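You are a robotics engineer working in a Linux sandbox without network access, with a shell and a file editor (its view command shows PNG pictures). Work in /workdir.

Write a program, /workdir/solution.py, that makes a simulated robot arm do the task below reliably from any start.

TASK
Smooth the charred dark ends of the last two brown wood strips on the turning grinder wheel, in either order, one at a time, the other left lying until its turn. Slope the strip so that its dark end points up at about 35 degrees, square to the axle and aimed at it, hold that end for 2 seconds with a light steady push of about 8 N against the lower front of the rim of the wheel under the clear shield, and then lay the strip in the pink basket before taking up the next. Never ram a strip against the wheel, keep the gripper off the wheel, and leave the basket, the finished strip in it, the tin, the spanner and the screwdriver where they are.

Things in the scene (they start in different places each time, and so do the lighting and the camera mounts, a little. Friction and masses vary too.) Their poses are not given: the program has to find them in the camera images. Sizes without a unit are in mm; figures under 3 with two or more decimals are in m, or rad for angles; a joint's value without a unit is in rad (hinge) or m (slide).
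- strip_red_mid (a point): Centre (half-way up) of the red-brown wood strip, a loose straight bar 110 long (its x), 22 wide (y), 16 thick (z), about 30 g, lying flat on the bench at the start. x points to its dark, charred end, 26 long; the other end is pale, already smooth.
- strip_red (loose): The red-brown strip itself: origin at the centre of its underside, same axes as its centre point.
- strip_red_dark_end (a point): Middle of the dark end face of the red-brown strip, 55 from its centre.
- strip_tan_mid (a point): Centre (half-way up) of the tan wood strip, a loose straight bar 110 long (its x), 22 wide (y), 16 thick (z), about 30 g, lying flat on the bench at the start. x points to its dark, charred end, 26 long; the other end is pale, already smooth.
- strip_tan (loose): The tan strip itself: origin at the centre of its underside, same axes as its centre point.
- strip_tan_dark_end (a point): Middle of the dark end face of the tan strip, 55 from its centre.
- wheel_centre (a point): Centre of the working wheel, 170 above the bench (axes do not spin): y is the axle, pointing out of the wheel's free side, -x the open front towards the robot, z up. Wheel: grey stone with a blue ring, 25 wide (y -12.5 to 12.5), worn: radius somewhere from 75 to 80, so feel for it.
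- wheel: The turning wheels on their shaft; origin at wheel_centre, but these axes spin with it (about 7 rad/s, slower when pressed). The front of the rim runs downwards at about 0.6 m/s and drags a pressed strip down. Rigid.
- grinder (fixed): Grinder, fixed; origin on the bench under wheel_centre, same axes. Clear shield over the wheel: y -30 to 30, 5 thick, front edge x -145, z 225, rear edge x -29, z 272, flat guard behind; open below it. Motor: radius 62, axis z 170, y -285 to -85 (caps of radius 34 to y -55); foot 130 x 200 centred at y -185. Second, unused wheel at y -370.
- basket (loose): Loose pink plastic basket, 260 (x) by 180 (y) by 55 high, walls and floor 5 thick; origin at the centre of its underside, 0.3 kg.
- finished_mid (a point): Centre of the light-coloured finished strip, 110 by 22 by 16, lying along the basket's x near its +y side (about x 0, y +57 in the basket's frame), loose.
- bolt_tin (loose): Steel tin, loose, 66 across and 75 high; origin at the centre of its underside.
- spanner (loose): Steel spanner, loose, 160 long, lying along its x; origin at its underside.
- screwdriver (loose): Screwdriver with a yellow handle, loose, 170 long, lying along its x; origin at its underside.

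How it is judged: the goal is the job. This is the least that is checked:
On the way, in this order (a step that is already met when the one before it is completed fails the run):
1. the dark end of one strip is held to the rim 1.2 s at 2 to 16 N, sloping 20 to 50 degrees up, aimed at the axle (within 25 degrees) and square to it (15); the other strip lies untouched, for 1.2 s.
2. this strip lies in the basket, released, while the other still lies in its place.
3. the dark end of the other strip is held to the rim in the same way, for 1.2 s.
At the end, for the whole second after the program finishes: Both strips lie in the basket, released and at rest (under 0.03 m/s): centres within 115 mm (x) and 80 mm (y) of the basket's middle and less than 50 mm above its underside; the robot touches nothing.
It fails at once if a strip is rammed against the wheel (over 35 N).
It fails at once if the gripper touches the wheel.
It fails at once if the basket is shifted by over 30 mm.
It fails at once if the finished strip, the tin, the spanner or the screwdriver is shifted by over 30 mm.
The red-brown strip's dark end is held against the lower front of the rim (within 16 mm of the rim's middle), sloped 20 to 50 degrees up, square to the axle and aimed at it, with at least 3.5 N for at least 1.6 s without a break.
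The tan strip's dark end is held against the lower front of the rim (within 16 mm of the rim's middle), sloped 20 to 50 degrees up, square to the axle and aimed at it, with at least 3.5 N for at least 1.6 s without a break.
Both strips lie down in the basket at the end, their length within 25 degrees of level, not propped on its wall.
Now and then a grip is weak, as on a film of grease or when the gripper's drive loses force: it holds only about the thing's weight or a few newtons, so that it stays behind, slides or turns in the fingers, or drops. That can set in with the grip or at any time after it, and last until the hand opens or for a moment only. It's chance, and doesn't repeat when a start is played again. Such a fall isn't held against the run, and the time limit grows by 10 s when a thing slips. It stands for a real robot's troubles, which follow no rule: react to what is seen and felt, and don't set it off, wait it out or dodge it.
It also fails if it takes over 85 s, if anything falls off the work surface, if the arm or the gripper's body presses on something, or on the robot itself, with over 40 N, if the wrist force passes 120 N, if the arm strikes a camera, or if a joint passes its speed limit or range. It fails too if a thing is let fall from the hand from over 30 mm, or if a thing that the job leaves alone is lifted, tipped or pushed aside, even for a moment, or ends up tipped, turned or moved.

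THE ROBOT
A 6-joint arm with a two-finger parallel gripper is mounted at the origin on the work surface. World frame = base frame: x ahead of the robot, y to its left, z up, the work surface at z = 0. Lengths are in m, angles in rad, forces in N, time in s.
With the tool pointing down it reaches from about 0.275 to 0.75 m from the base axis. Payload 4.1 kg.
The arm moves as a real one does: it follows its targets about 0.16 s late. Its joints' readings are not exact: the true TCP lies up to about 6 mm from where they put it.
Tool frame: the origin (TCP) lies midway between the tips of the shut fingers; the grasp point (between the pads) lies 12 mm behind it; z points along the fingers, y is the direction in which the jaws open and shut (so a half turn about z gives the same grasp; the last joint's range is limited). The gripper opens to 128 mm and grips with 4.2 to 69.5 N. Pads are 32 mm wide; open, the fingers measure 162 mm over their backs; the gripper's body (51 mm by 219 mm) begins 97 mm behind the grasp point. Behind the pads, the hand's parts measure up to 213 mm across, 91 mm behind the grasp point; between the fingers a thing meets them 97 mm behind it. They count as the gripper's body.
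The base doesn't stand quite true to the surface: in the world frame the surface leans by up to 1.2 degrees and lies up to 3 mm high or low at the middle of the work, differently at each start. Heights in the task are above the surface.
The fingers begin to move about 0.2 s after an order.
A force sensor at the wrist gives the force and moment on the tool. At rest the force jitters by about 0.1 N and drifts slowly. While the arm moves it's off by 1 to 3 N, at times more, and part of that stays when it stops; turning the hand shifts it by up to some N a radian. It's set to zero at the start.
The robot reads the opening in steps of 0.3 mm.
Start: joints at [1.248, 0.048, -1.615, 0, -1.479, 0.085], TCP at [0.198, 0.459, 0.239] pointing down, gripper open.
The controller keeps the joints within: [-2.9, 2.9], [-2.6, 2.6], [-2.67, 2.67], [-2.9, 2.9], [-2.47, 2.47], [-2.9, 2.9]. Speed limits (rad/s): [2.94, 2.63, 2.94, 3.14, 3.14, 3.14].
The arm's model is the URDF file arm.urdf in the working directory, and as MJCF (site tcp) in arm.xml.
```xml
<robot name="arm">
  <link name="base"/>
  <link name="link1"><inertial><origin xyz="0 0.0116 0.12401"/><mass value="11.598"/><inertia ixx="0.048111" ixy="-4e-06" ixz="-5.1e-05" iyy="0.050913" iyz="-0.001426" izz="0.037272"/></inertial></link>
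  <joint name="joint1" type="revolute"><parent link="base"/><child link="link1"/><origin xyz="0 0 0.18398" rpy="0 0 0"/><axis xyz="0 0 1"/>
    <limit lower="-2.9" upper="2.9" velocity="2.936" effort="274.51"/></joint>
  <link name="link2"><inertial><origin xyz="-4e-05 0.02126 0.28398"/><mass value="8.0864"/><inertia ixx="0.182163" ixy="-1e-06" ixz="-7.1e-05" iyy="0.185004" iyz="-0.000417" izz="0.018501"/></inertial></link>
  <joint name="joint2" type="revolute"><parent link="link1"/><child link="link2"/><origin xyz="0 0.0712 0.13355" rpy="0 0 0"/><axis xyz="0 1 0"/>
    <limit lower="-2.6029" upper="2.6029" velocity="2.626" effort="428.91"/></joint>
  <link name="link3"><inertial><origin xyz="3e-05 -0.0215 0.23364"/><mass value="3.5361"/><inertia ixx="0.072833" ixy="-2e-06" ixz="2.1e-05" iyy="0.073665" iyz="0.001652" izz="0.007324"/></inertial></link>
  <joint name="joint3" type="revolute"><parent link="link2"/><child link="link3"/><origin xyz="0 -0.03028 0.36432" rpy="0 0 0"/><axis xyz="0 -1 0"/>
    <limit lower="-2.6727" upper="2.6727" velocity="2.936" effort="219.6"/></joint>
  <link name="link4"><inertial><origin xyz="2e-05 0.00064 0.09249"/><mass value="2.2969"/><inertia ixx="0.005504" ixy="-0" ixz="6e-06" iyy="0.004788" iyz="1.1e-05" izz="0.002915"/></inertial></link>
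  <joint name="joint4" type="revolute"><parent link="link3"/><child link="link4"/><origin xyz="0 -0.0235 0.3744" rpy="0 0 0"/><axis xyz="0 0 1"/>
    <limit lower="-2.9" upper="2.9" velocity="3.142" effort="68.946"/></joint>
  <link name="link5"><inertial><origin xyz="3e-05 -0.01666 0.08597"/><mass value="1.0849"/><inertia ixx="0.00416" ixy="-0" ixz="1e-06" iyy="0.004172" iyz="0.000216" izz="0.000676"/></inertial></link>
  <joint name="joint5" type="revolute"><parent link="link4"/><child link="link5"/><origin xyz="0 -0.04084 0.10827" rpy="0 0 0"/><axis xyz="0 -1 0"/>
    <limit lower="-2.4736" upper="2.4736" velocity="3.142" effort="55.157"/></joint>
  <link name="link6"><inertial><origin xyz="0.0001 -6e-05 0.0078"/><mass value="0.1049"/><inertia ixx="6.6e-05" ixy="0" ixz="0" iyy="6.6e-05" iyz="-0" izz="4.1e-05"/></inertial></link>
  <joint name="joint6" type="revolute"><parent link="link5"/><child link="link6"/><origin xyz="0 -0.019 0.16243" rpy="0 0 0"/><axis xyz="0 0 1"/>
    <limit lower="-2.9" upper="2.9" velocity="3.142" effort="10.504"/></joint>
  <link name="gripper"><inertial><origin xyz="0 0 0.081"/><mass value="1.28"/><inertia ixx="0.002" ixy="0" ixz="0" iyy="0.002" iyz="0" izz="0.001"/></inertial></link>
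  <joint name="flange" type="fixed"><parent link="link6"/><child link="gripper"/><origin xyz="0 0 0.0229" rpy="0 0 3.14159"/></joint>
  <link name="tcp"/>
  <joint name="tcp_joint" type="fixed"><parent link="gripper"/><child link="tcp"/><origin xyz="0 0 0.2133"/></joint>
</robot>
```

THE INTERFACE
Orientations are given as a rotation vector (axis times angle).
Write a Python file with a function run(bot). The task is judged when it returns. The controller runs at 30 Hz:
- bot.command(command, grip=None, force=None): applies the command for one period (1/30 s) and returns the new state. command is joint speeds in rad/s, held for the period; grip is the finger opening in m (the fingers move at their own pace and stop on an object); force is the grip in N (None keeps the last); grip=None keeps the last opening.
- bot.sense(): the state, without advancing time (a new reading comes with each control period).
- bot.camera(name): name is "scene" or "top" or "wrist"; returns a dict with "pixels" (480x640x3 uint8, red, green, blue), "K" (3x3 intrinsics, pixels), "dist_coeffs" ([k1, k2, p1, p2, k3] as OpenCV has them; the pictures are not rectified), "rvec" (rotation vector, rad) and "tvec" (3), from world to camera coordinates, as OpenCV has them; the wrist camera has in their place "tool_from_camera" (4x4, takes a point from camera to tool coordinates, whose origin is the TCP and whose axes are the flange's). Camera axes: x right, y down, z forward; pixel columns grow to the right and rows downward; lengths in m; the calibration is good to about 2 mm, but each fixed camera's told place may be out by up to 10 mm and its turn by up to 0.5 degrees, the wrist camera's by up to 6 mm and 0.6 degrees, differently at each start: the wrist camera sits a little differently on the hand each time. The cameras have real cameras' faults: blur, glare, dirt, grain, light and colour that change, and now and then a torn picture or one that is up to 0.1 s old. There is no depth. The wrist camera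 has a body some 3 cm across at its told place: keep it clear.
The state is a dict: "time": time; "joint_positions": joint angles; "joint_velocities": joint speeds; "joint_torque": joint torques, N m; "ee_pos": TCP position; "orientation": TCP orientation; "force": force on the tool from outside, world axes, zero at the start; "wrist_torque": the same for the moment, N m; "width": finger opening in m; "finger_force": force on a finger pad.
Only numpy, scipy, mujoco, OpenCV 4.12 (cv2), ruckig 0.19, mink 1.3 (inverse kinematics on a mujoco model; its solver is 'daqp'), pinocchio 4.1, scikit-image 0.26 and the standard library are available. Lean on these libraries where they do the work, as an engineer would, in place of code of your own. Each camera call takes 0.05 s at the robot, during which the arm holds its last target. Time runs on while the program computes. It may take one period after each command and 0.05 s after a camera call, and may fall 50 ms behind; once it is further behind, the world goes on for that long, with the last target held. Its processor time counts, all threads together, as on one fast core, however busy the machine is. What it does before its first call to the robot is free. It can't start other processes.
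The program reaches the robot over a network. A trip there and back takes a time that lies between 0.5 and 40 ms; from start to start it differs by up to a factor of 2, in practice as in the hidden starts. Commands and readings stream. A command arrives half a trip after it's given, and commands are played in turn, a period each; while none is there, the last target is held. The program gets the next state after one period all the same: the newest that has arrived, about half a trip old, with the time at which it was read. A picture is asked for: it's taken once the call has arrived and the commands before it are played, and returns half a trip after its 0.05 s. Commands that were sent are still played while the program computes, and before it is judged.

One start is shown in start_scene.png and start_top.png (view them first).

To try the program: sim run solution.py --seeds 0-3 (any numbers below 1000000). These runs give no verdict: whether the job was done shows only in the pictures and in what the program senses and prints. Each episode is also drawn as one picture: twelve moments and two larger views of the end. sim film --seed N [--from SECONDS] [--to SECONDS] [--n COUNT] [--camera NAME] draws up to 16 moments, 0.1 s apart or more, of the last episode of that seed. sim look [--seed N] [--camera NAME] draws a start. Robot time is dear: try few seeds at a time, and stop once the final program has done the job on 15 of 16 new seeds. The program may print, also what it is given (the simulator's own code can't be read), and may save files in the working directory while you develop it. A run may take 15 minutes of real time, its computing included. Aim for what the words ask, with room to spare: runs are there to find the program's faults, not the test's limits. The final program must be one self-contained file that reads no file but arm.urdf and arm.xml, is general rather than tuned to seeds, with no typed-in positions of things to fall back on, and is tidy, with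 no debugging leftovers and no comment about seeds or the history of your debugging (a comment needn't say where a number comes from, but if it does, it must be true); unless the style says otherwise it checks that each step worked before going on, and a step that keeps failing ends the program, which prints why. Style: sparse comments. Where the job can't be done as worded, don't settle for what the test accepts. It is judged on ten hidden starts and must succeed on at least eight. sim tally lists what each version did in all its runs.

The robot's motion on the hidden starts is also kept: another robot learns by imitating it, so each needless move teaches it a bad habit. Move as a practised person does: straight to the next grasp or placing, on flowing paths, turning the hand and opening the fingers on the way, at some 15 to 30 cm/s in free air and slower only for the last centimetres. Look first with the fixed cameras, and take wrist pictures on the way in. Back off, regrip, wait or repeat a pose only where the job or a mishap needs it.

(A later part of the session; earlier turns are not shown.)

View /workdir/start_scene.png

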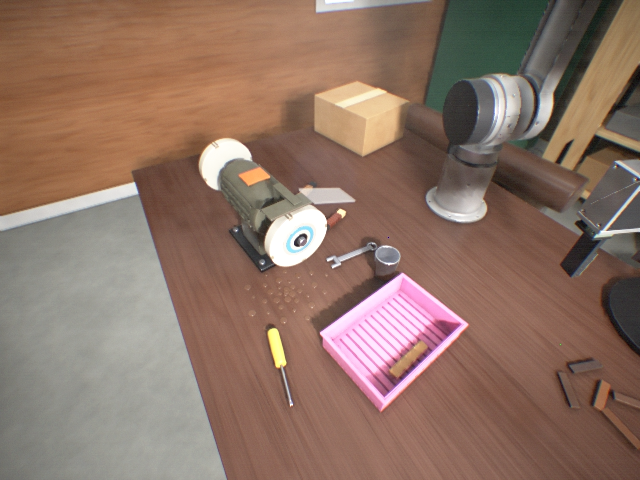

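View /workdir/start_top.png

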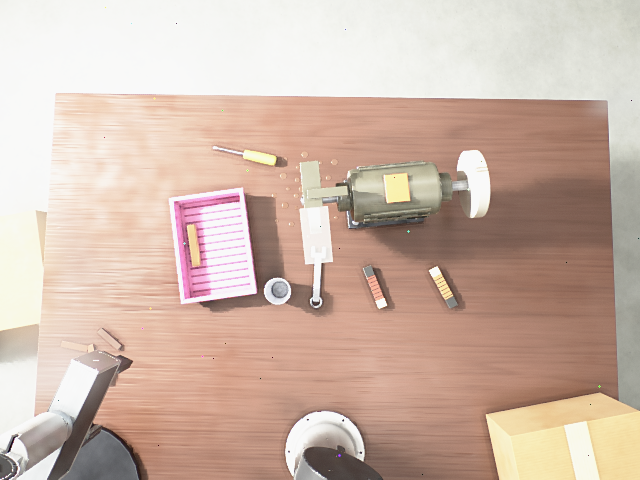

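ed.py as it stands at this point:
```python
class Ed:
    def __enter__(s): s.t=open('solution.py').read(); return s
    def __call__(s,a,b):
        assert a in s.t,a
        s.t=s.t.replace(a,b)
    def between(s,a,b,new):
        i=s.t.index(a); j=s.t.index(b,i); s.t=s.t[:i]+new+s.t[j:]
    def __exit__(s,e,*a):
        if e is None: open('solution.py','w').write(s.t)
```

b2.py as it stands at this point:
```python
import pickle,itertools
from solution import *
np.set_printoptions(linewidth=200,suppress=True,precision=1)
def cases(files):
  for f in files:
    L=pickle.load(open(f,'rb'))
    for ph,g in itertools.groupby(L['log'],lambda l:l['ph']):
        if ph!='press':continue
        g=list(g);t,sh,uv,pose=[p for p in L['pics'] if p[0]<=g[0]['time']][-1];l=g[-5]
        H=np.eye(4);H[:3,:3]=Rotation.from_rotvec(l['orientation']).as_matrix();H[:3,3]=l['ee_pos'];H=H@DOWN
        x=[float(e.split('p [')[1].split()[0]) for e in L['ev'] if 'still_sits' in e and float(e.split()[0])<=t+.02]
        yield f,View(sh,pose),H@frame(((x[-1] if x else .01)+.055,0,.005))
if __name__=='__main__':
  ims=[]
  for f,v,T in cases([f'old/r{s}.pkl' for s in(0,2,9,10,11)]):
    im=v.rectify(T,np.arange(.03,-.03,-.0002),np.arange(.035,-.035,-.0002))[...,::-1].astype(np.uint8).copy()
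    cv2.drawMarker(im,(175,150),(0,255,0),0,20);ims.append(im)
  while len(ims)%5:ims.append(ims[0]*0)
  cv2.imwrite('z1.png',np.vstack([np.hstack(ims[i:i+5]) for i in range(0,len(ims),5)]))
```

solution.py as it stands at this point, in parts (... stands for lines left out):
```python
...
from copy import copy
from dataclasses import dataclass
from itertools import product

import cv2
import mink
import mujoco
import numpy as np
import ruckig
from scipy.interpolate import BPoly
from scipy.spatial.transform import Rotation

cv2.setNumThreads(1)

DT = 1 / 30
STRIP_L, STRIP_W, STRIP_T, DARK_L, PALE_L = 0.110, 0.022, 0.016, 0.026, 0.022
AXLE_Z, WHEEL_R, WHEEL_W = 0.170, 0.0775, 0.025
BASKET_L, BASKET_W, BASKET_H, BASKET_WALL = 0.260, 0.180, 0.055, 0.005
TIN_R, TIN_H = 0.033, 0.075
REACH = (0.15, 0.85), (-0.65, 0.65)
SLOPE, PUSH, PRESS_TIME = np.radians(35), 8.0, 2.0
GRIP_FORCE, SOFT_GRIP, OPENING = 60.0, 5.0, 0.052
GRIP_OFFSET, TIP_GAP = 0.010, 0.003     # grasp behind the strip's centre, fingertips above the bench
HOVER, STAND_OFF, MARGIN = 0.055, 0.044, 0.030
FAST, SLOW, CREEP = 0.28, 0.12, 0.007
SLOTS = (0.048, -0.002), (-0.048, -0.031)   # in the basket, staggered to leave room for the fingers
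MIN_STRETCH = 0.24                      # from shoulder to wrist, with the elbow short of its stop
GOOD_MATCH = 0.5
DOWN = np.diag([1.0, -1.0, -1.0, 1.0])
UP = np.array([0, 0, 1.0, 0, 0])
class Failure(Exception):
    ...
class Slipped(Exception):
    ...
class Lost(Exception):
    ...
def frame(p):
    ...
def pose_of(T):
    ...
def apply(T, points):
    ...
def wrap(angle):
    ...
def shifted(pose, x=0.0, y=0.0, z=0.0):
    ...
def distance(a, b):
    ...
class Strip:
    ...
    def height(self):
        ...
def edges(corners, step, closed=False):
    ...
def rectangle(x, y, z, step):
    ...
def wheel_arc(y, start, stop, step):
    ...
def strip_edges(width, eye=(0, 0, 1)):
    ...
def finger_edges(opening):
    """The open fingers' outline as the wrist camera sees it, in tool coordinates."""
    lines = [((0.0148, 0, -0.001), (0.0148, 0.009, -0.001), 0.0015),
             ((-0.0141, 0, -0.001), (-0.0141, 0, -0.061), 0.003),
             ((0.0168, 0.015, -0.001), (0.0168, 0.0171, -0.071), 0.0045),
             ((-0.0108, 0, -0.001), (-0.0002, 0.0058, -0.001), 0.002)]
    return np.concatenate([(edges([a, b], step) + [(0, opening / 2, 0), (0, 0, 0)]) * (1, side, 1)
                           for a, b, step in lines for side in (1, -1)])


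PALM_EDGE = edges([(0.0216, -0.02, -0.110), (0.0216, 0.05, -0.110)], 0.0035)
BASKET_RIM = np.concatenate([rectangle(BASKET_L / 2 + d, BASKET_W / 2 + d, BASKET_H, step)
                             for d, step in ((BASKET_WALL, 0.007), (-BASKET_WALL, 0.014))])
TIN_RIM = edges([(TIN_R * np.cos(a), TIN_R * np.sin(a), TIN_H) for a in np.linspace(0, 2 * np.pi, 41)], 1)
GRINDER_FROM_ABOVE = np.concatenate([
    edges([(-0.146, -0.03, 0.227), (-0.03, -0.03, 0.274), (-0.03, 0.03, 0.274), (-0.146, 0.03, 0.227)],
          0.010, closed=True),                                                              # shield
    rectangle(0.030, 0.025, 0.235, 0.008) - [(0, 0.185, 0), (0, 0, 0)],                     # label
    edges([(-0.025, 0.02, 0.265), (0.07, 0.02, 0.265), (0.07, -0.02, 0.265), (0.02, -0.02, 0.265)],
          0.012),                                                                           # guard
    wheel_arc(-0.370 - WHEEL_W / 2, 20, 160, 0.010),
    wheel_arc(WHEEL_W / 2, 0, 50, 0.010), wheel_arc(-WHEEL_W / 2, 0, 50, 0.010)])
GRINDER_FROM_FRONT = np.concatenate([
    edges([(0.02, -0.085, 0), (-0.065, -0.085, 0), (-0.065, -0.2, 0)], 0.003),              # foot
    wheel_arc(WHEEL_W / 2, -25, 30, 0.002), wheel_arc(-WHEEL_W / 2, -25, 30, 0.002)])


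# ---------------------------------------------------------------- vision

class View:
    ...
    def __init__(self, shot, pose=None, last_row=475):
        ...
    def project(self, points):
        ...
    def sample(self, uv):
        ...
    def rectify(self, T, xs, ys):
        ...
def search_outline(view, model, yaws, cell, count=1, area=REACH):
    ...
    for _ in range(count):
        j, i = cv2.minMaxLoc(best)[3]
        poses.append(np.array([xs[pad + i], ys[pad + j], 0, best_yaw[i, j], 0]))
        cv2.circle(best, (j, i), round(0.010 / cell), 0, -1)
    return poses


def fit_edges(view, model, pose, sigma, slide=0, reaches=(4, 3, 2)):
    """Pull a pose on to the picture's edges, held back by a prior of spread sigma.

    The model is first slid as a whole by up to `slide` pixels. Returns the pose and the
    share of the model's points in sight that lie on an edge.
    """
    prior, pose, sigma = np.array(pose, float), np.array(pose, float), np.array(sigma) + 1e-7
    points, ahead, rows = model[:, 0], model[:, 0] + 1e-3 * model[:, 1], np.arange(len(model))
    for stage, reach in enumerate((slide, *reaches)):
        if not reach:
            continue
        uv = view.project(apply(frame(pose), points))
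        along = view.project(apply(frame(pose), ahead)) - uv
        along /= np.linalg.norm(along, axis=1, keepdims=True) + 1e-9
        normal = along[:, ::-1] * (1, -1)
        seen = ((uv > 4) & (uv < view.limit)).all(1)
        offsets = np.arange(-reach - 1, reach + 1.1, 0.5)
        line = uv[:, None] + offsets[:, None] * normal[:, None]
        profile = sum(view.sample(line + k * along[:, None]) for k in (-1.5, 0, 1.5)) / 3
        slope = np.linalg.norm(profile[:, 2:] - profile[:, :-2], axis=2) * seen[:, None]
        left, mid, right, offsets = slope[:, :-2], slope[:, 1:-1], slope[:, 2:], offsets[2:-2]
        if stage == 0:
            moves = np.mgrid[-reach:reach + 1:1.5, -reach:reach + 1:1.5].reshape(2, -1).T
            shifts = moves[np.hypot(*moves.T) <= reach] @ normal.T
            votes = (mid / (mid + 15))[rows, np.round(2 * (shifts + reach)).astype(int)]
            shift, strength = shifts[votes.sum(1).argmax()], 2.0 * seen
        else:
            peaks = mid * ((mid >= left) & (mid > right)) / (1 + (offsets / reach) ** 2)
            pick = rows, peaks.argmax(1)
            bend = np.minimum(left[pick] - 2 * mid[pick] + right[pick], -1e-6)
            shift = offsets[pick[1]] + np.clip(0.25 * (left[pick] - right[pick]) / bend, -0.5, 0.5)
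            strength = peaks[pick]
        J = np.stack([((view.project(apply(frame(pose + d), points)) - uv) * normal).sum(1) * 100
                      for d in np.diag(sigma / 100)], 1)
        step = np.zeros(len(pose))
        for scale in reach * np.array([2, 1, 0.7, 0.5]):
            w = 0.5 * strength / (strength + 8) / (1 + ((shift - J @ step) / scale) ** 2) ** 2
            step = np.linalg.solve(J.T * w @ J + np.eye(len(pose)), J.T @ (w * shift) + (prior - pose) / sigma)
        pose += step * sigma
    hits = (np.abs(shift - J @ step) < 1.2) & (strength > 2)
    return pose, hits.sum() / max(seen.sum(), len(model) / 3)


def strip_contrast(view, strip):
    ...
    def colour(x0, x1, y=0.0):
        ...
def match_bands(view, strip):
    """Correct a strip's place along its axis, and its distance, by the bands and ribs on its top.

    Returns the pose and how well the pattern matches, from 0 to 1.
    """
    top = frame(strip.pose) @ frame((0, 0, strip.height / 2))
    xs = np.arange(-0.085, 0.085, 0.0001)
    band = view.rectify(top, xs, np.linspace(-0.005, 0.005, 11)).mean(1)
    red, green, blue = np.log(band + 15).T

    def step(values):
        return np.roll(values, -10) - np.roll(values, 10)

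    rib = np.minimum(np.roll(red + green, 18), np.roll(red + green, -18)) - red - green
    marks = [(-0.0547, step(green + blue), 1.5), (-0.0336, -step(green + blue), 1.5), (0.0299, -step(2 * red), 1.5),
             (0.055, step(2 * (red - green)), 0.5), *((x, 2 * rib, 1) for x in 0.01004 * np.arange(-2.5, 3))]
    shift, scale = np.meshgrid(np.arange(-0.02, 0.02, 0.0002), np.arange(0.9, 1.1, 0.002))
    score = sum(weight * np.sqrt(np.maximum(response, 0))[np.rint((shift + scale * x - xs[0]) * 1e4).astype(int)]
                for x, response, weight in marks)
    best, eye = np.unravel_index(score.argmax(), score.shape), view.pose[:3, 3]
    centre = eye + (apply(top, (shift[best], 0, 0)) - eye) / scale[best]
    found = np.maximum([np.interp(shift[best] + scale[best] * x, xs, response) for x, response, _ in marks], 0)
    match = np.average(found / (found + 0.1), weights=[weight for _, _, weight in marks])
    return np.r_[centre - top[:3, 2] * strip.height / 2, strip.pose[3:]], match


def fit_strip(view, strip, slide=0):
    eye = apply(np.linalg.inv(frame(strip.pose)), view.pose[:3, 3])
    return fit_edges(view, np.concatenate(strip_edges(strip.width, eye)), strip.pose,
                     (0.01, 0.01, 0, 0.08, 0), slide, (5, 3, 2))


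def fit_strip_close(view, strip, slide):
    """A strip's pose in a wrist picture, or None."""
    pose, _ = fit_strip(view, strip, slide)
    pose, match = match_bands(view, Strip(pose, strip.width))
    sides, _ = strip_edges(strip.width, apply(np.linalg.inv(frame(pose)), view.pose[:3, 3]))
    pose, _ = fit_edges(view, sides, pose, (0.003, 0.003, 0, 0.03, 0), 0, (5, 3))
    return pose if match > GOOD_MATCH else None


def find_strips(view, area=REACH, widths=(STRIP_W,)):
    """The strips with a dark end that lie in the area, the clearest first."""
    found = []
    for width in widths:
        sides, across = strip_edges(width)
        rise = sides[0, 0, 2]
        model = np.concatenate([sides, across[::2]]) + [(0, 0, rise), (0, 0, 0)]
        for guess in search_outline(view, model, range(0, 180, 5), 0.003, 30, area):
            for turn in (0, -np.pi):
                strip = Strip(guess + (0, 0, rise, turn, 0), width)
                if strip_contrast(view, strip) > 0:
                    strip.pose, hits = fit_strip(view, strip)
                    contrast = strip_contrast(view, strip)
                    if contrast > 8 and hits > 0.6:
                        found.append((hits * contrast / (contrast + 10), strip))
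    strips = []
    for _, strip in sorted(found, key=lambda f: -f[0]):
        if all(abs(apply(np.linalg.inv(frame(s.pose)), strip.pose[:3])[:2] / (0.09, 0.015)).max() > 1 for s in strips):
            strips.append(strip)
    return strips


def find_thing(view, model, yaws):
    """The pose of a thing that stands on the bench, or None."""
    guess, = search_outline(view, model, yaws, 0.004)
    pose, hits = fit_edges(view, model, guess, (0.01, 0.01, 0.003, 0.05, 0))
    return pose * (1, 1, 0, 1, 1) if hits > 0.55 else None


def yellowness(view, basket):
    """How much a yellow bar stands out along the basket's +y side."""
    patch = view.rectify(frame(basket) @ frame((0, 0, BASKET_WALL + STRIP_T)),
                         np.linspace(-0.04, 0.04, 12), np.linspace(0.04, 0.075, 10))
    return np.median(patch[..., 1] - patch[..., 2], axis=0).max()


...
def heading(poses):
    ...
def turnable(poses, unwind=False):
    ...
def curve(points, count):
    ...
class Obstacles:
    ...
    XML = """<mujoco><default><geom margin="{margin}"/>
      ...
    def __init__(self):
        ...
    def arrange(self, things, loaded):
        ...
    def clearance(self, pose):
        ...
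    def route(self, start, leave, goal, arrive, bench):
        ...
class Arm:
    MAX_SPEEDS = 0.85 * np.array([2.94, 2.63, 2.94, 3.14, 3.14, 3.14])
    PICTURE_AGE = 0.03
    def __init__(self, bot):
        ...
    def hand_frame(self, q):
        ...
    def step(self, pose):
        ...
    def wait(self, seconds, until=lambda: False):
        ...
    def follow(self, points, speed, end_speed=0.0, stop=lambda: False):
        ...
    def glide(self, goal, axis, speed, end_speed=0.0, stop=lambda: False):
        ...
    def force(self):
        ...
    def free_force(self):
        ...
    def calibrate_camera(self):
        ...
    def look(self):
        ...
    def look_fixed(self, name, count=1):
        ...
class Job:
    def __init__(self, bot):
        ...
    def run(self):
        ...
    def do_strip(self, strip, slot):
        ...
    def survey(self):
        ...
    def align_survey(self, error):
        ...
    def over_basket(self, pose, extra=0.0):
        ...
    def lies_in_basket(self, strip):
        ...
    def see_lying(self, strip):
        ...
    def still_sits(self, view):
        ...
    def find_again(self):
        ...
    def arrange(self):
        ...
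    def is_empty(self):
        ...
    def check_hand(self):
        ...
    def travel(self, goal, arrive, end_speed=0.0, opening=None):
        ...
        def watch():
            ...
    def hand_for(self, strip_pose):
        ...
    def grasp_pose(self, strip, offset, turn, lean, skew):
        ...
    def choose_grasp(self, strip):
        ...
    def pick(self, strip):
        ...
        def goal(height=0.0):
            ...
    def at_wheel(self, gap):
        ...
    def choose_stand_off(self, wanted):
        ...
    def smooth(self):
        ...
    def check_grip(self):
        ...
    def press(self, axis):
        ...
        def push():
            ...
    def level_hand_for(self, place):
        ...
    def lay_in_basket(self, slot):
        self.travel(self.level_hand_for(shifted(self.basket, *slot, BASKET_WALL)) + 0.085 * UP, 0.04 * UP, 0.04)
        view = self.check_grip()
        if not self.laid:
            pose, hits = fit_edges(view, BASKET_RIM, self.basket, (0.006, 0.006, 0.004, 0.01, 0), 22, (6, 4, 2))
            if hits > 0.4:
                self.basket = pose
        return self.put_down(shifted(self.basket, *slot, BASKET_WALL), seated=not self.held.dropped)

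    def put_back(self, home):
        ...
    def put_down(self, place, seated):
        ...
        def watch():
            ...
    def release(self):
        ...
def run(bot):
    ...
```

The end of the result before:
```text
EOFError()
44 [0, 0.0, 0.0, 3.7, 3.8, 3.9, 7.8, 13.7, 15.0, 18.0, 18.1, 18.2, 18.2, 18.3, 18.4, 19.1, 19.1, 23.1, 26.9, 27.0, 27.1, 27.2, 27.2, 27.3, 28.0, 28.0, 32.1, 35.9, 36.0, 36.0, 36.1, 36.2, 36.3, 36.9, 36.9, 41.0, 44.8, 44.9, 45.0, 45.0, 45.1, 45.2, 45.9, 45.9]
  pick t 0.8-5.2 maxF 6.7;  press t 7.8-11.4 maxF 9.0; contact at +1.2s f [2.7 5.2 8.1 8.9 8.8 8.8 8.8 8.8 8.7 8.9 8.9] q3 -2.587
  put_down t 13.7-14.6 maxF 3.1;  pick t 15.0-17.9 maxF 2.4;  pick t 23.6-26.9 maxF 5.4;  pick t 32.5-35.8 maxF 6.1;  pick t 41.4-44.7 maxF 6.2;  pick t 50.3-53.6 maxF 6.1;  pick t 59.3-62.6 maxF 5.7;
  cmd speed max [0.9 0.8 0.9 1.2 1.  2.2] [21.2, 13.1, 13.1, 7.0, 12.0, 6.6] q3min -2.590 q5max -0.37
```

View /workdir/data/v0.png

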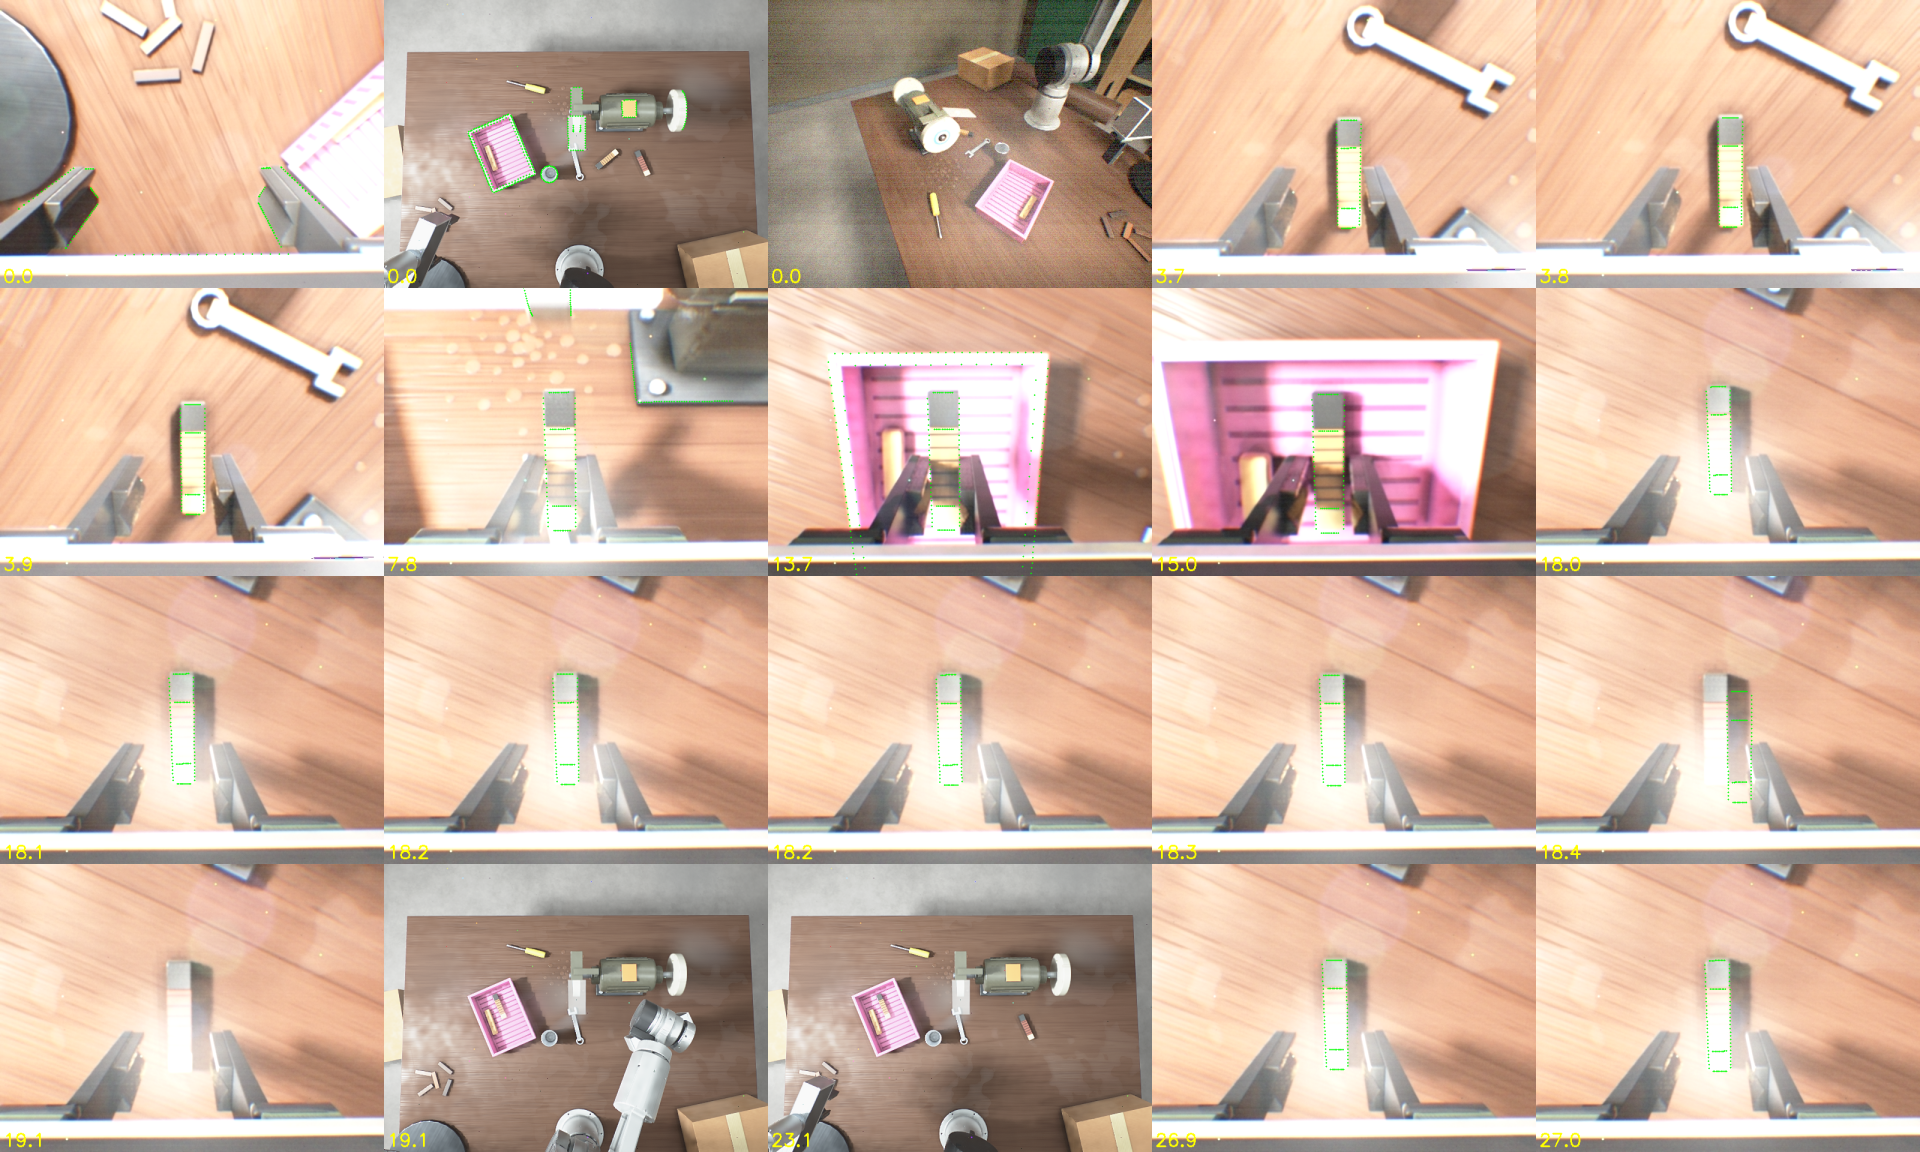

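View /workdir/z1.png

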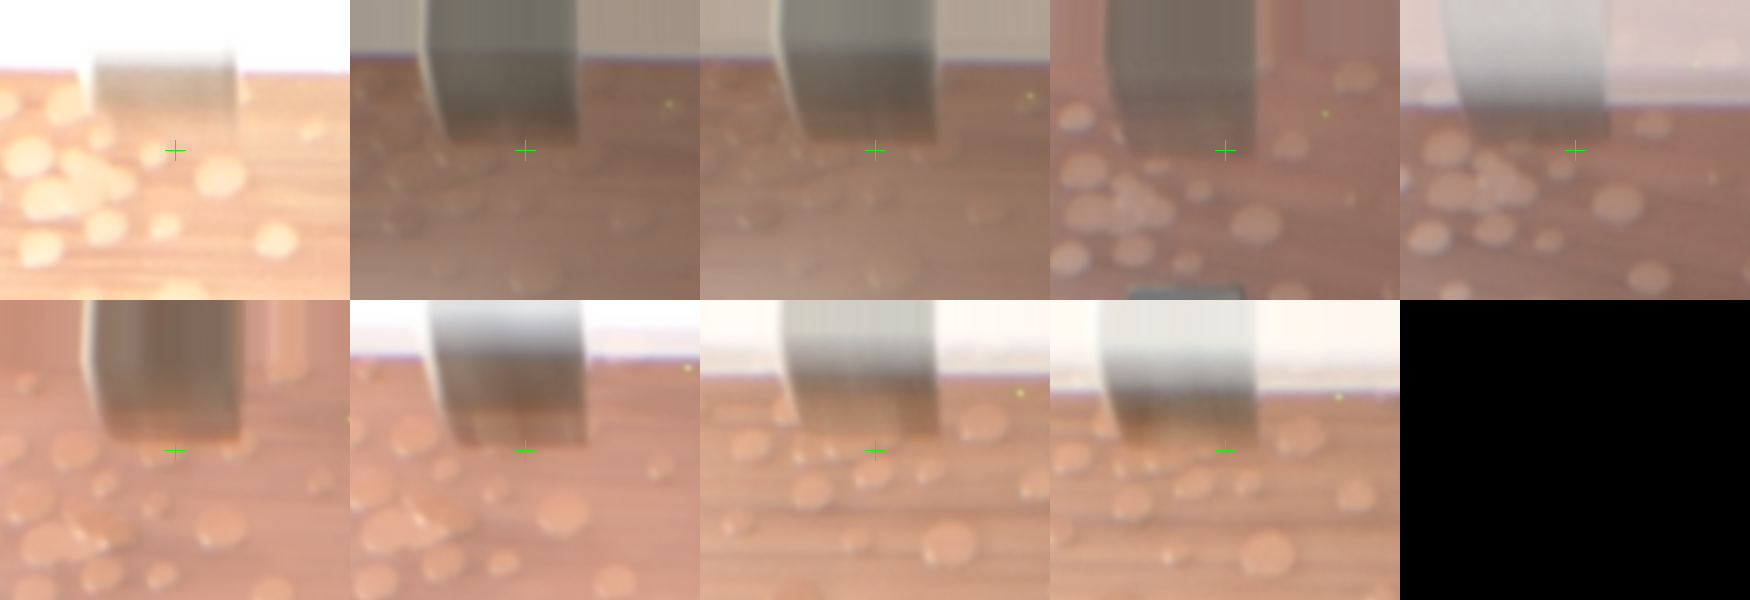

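```bash
cd /workdir; python - <<'E'
from ed import Ed
with Ed() as r:
    r.between("GRINDER_FROM_FRONT =","\n\n# ------","")
    r.between("BASKET_RIM =","TIN_RIM",'''BASKET_LIP = rectangle(BASKET_L / 2 + BASKET_WALL, BASKET_W / 2 + BASKET_WALL, BASKET_H, 0.007)
BASKET_RIM = np.concatenate([
    BASKET_LIP, rectangle(BASKET_L / 2 - BASKET_WALL, BASKET_W / 2 - BASKET_WALL, BASKET_H, 0.014)])
''')
    r("slide=0, reaches=(4, 3, 2)):","slide=0, reaches=(4, 3, 2), tint=None):")
    r('''    The model is first slid as a whole by up to `slide` pixels. Returns the pose and the
    share of the model's points in sight that lie on an edge.''','''    The model is first slid as a whole by up to `slide` pixels. With a tint, only edges count
    that have more of it inside the outline. Returns the pose and the share of the model's
    points in sight that lie on an edge.''')
    r('''        slope = np.linalg.norm(profile[:, 2:] - profile[:, :-2], axis=2) * seen[:, None]''','''        change = profile[:, 2:] - profile[:, :-2]
        slope = (np.linalg.norm(change, axis=2) if tint is None else np.maximum(change @ tint, 0)) * seen[:, None]''')
    r("fit_edges(view, BASKET_RIM, self.basket, (0.006, 0.006, 0.004, 0.01, 0), 22, (6, 4, 2))","fit_edges(view, BASKET_LIP, self.basket, (0.006, 0.006, 0.006, 0.01, 0), 24, (12, 6, 3, 2), PINK)")
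    r("\nDOWN =","PINK = np.array([0.2, -0.5, 1.0])\n\nDOWN =")
    r('''    best, eye = np.unravel''','''    score *= 1 + 0.12 * np.exp(-((scale - 1) / 0.03) ** 2)      # decides when glare hides most of the marks
    best, eye = np.unravel''')
    r.between("def fit_strip_close","def find_strips",'''def fit_strip_close(view, strip):
    """A strip's pose in a wrist picture, and how well its pattern matches."""
    pose, match = max((match_bands(view, Strip(fit_strip(view, strip, slide)[0], strip.width)) for slide in (14, 40)),
                      key=lambda fit: fit[1])
    sides, _ = strip_edges(strip.width, apply(np.linalg.inv(frame(pose)), view.pose[:3, 3]))
    return fit_edges(view, sides, pose, (0.003, 0.003, 0, 0.03, 0), 0, (5, 3))[0], match


''')
    r("def yellowness",'''def rim_offset(view, grinder):
    """How far along the axle the rim's middle is from where it is thought to be, or None."""
    angles, ys = np.radians(np.linspace(-14, 4, 16))[:, None], np.arange(-0.035, 0.035, 0.00025)
    rim = np.broadcast_arrays(-WHEEL_R * np.cos(angles), ys, AXLE_Z + WHEEL_R * np.sin(angles))
    uv = view.project(apply(frame(grinder), np.stack(rim, -1)))
    rows = view.sample(uv)[uv[:, :, 1].min(1) > 0]
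    if len(rows) < 3:
        return None
    rows = uniform_filter1d(rows, 12, axis=1)
    half = round(WHEEL_W / 2 / 0.00025)
    left_out, left_in, right_in, right_out = (np.roll(rows, k, axis=1) for k in (half + 12, half - 4, 4 - half, -half - 12))
    # The stone is less red than the bench on both its sides.
    sides = [np.maximum((out - inside) @ (1, -0.8, -0.2), 0).mean(0)
             for out, inside in ((left_out, left_in), (right_out, right_in))]
    score = np.sqrt(sides[0] * sides[1]) * (np.abs(ys) < 0.014)
    return np.average(ys, weights=np.maximum(score - 0.8 * score.max(), 0)) if score.max() > 2 else None


def yellowness''')
    r("from scipy.spatial","from scipy.ndimage import uniform_filter1d\nfrom scipy.spatial")
E
cat > b3.py <<'E'
from b2 import *
np.set_printoptions(precision=4)
F=[f'old/r{s}.pkl' for s in(0,2,9,10,11)];ims=[]
for f,v,T in cases(F):
    p=pose_of(T);g=np.r_[apply(T,(WHEEL_R,0,0))-(0,0,AXLE_Z),p[3],0]
    o=[rim_offset(v,shifted(g,*d)) for d in((0,0,0),(.005,.006,.004),(-.005,-.006,-.004),(.005,0,-.004),(-.005,0,.004))]
    print(f,[None if a is None else round(1e3*(a+b),1) for a,b in zip(o,(0,.006,-.006,0,0))])
rng=np.random.default_rng(0)
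for f in F:
    L=pickle.load(open(f,'rb'));l=[l for l in L['log'] if l['ph']=='put_down'][0];t,sh,uv,pose=[p for p in L['pics'] if p[0]<=l['time']][-1]
    b=shifted(l['p']*(1,1,0,1,0),-.038,.002);v=View(sh,pose,390)
    print(f,[e for e in L['ev'] if 'floor' in e or 'fit lay' in e][:2])
    for k in range(4):
        p,h=fit_edges(v,BASKET_LIP,b+np.r_[rng.uniform(-.008,.008,3),0,0],(0.006, 0.006, 0.006, 0.01, 0), 24, (12, 6, 3, 2), PINK);print('   ',p,round(h,2))
L=pickle.load(open('old/r0.pkl','rb'))
for t,sh,uv,pose in L['pics'][3:6]:print(t,*fit_strip_close(View(sh,pose,390),Strip(np.array([.4592,-.1165,.008,2.2426,0]))))
for t,sh,uv,pose in L['pics'][9:16]:print(t,*fit_strip_close(View(sh,pose,390),Strip(np.array([.4416,-.2659,.008,.408,0]))))
E
python b3.py
```

```text
old/r0.pkl [np.float64(0.7), None, np.float64(-0.3), np.float64(1.7), np.float64(-0.0)]
old/r2.pkl [np.float64(1.7), np.float64(2.2), np.float64(0.9), np.float64(2.3), np.float64(1.0)]
old/r2.pkl [np.float64(0.1), np.float64(0.9), np.float64(-0.7), np.float64(0.7), np.float64(-0.6)]
old/r9.pkl [np.float64(6.4), None, np.float64(5.8), np.float64(6.9), np.float64(6.0)]
old/r9.pkl [np.float64(5.7), np.float64(6.6), np.float64(4.9), np.float64(6.5), np.float64(4.9)]
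old/r10.pkl [np.float64(-0.8), None, np.float64(-1.5), np.float64(0.0), np.float64(-1.5)]
old/r10.pkl [np.float64(0.4), np.float64(1.7), np.float64(-0.5), np.float64(1.2), np.float64(-0.4)]
old/r11.pkl [np.float64(-0.1), None, np.float64(-1.2), np.float64(0.7), np.float64(-0.8)]
old/r11.pkl [np.float64(6.6), np.float64(7.9), np.float64(5.5), np.float64(7.3), np.float64(6.0)]
old/r0.pkl []
    [ 0.4864  0.314  -0.007   0.4029  0.    ] 0.99
    [0.4843 0.3176 0.0057 0.4032 0.    ] 1.0
    [0.4843 0.3176 0.0056 0.4032 0.    ] 0.99
    [ 0.4864  0.314  -0.007   0.4027  0.    ] 0.99
old/r2.pkl ['14.82    fit lay_in_basket d [-9.6 -1.8  5.9 -7.1  0. ] p [0.5152 0.2973 0.005  0.4721 0.    ] hits 0.79', '16.10 floor err mm 3.1']
    [0.5249 0.3019 0.0029 0.474  0.    ] 1.0
    [0.5107 0.2947 0.0028 0.4735 0.    ] 0.67
    [0.5014 0.2899 0.0027 0.4738 0.    ] 0.85
    [0.5106 0.2947 0.0028 0.4732 0.    ] 0.67
old/r9.pkl ['12.57    fit lay_in_basket d [-1.   0.3  4.9 -0.8 -0. ] p [ 0.5345  0.3245  0.0113  0.0473 -0.    ] hits 0.64', '13.85 floor err mm -8.4']
    [0.5058 0.3219 0.0116 0.0429 0.    ] 0.45
    [ 0.5351  0.3301 -0.0036  0.0495 -0.    ] 0.98
    [ 0.5134  0.329  -0.0035  0.0485 -0.    ] 0.66
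    [ 0.5276  0.3298 -0.0036  0.0474 -0.    ] 0.77
old/r10.pkl ['13.43    fit lay_in_basket d [-0.   4.5  1.2  5.7 -0. ] p [ 0.5307  0.3229  0.0042 -0.0574 -0.    ] hits 0.88', '26.90    fit lay_in_basket d [-11.3   0.8   1.6  -3.9  -0. ] p [ 0.5193  0.3237  0.0059 -0.0613 -0.    ] hits 0.73']
    [ 0.5305  0.323   0.0031 -0.0587 -0.    ] 0.97
    [ 0.5305  0.323   0.003  -0.0586 -0.    ] 0.97
    [ 0.5305  0.323   0.003  -0.0588 -0.    ] 0.96
    [ 0.5305  0.323   0.003  -0.0588 -0.    ] 0.97
old/r11.pkl ['12.94    fit lay_in_basket d [ 1.9  3.6 -3.1 -7.4  0. ] p [ 0.5014  0.2877 -0.0041  0.2821  0.    ] hits 0.99', '14.29 floor err mm 0.3']
    [ 0.5013  0.2877 -0.0052  0.2819  0.    ] 1.0
    [ 0.5013  0.2877 -0.0052  0.2821  0.    ] 1.0
    [ 0.5013  0.2877 -0.0052  0.2822  0.    ] 1.0
    [ 0.5013  0.2877 -0.0052  0.282   0.    ] 1.0
3.7333 [ 0.458  -0.1214  0.0108  2.2437  0.    ] 0.434215786969417
3.8167 [ 0.4579 -0.1214  0.0108  2.2407 -0.    ] 0.5183293127930771
3.8917 [ 0.4573 -0.1209  0.013   2.2421  0.    ] 0.5047865151927448
18.0167 [ 0.4394 -0.2713  0.0094  0.4172 -0.    ] 0.2420604167922943
18.0917 [ 0.4398 -0.2704  0.0108  0.4179 -0.    ] 0.28159189143079255
18.175 [ 0.4401 -0.2708  0.0108  0.4218 -0.    ] 0.24829274826705622
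18.25 [ 0.4401 -0.2706  0.0113  0.42    0.    ] 0.25066559454999315
18.325 [ 0.4398 -0.2707  0.0108  0.4175 -0.    ] 0.2694073809335217
18.4083 [ 0.4398 -0.2708  0.0109  0.4168 -0.    ] 0.28139226306183357
19.0917 [ 0.4398 -0.2705  0.0113  0.4183 -0.    ] 0.25874340314116745
```

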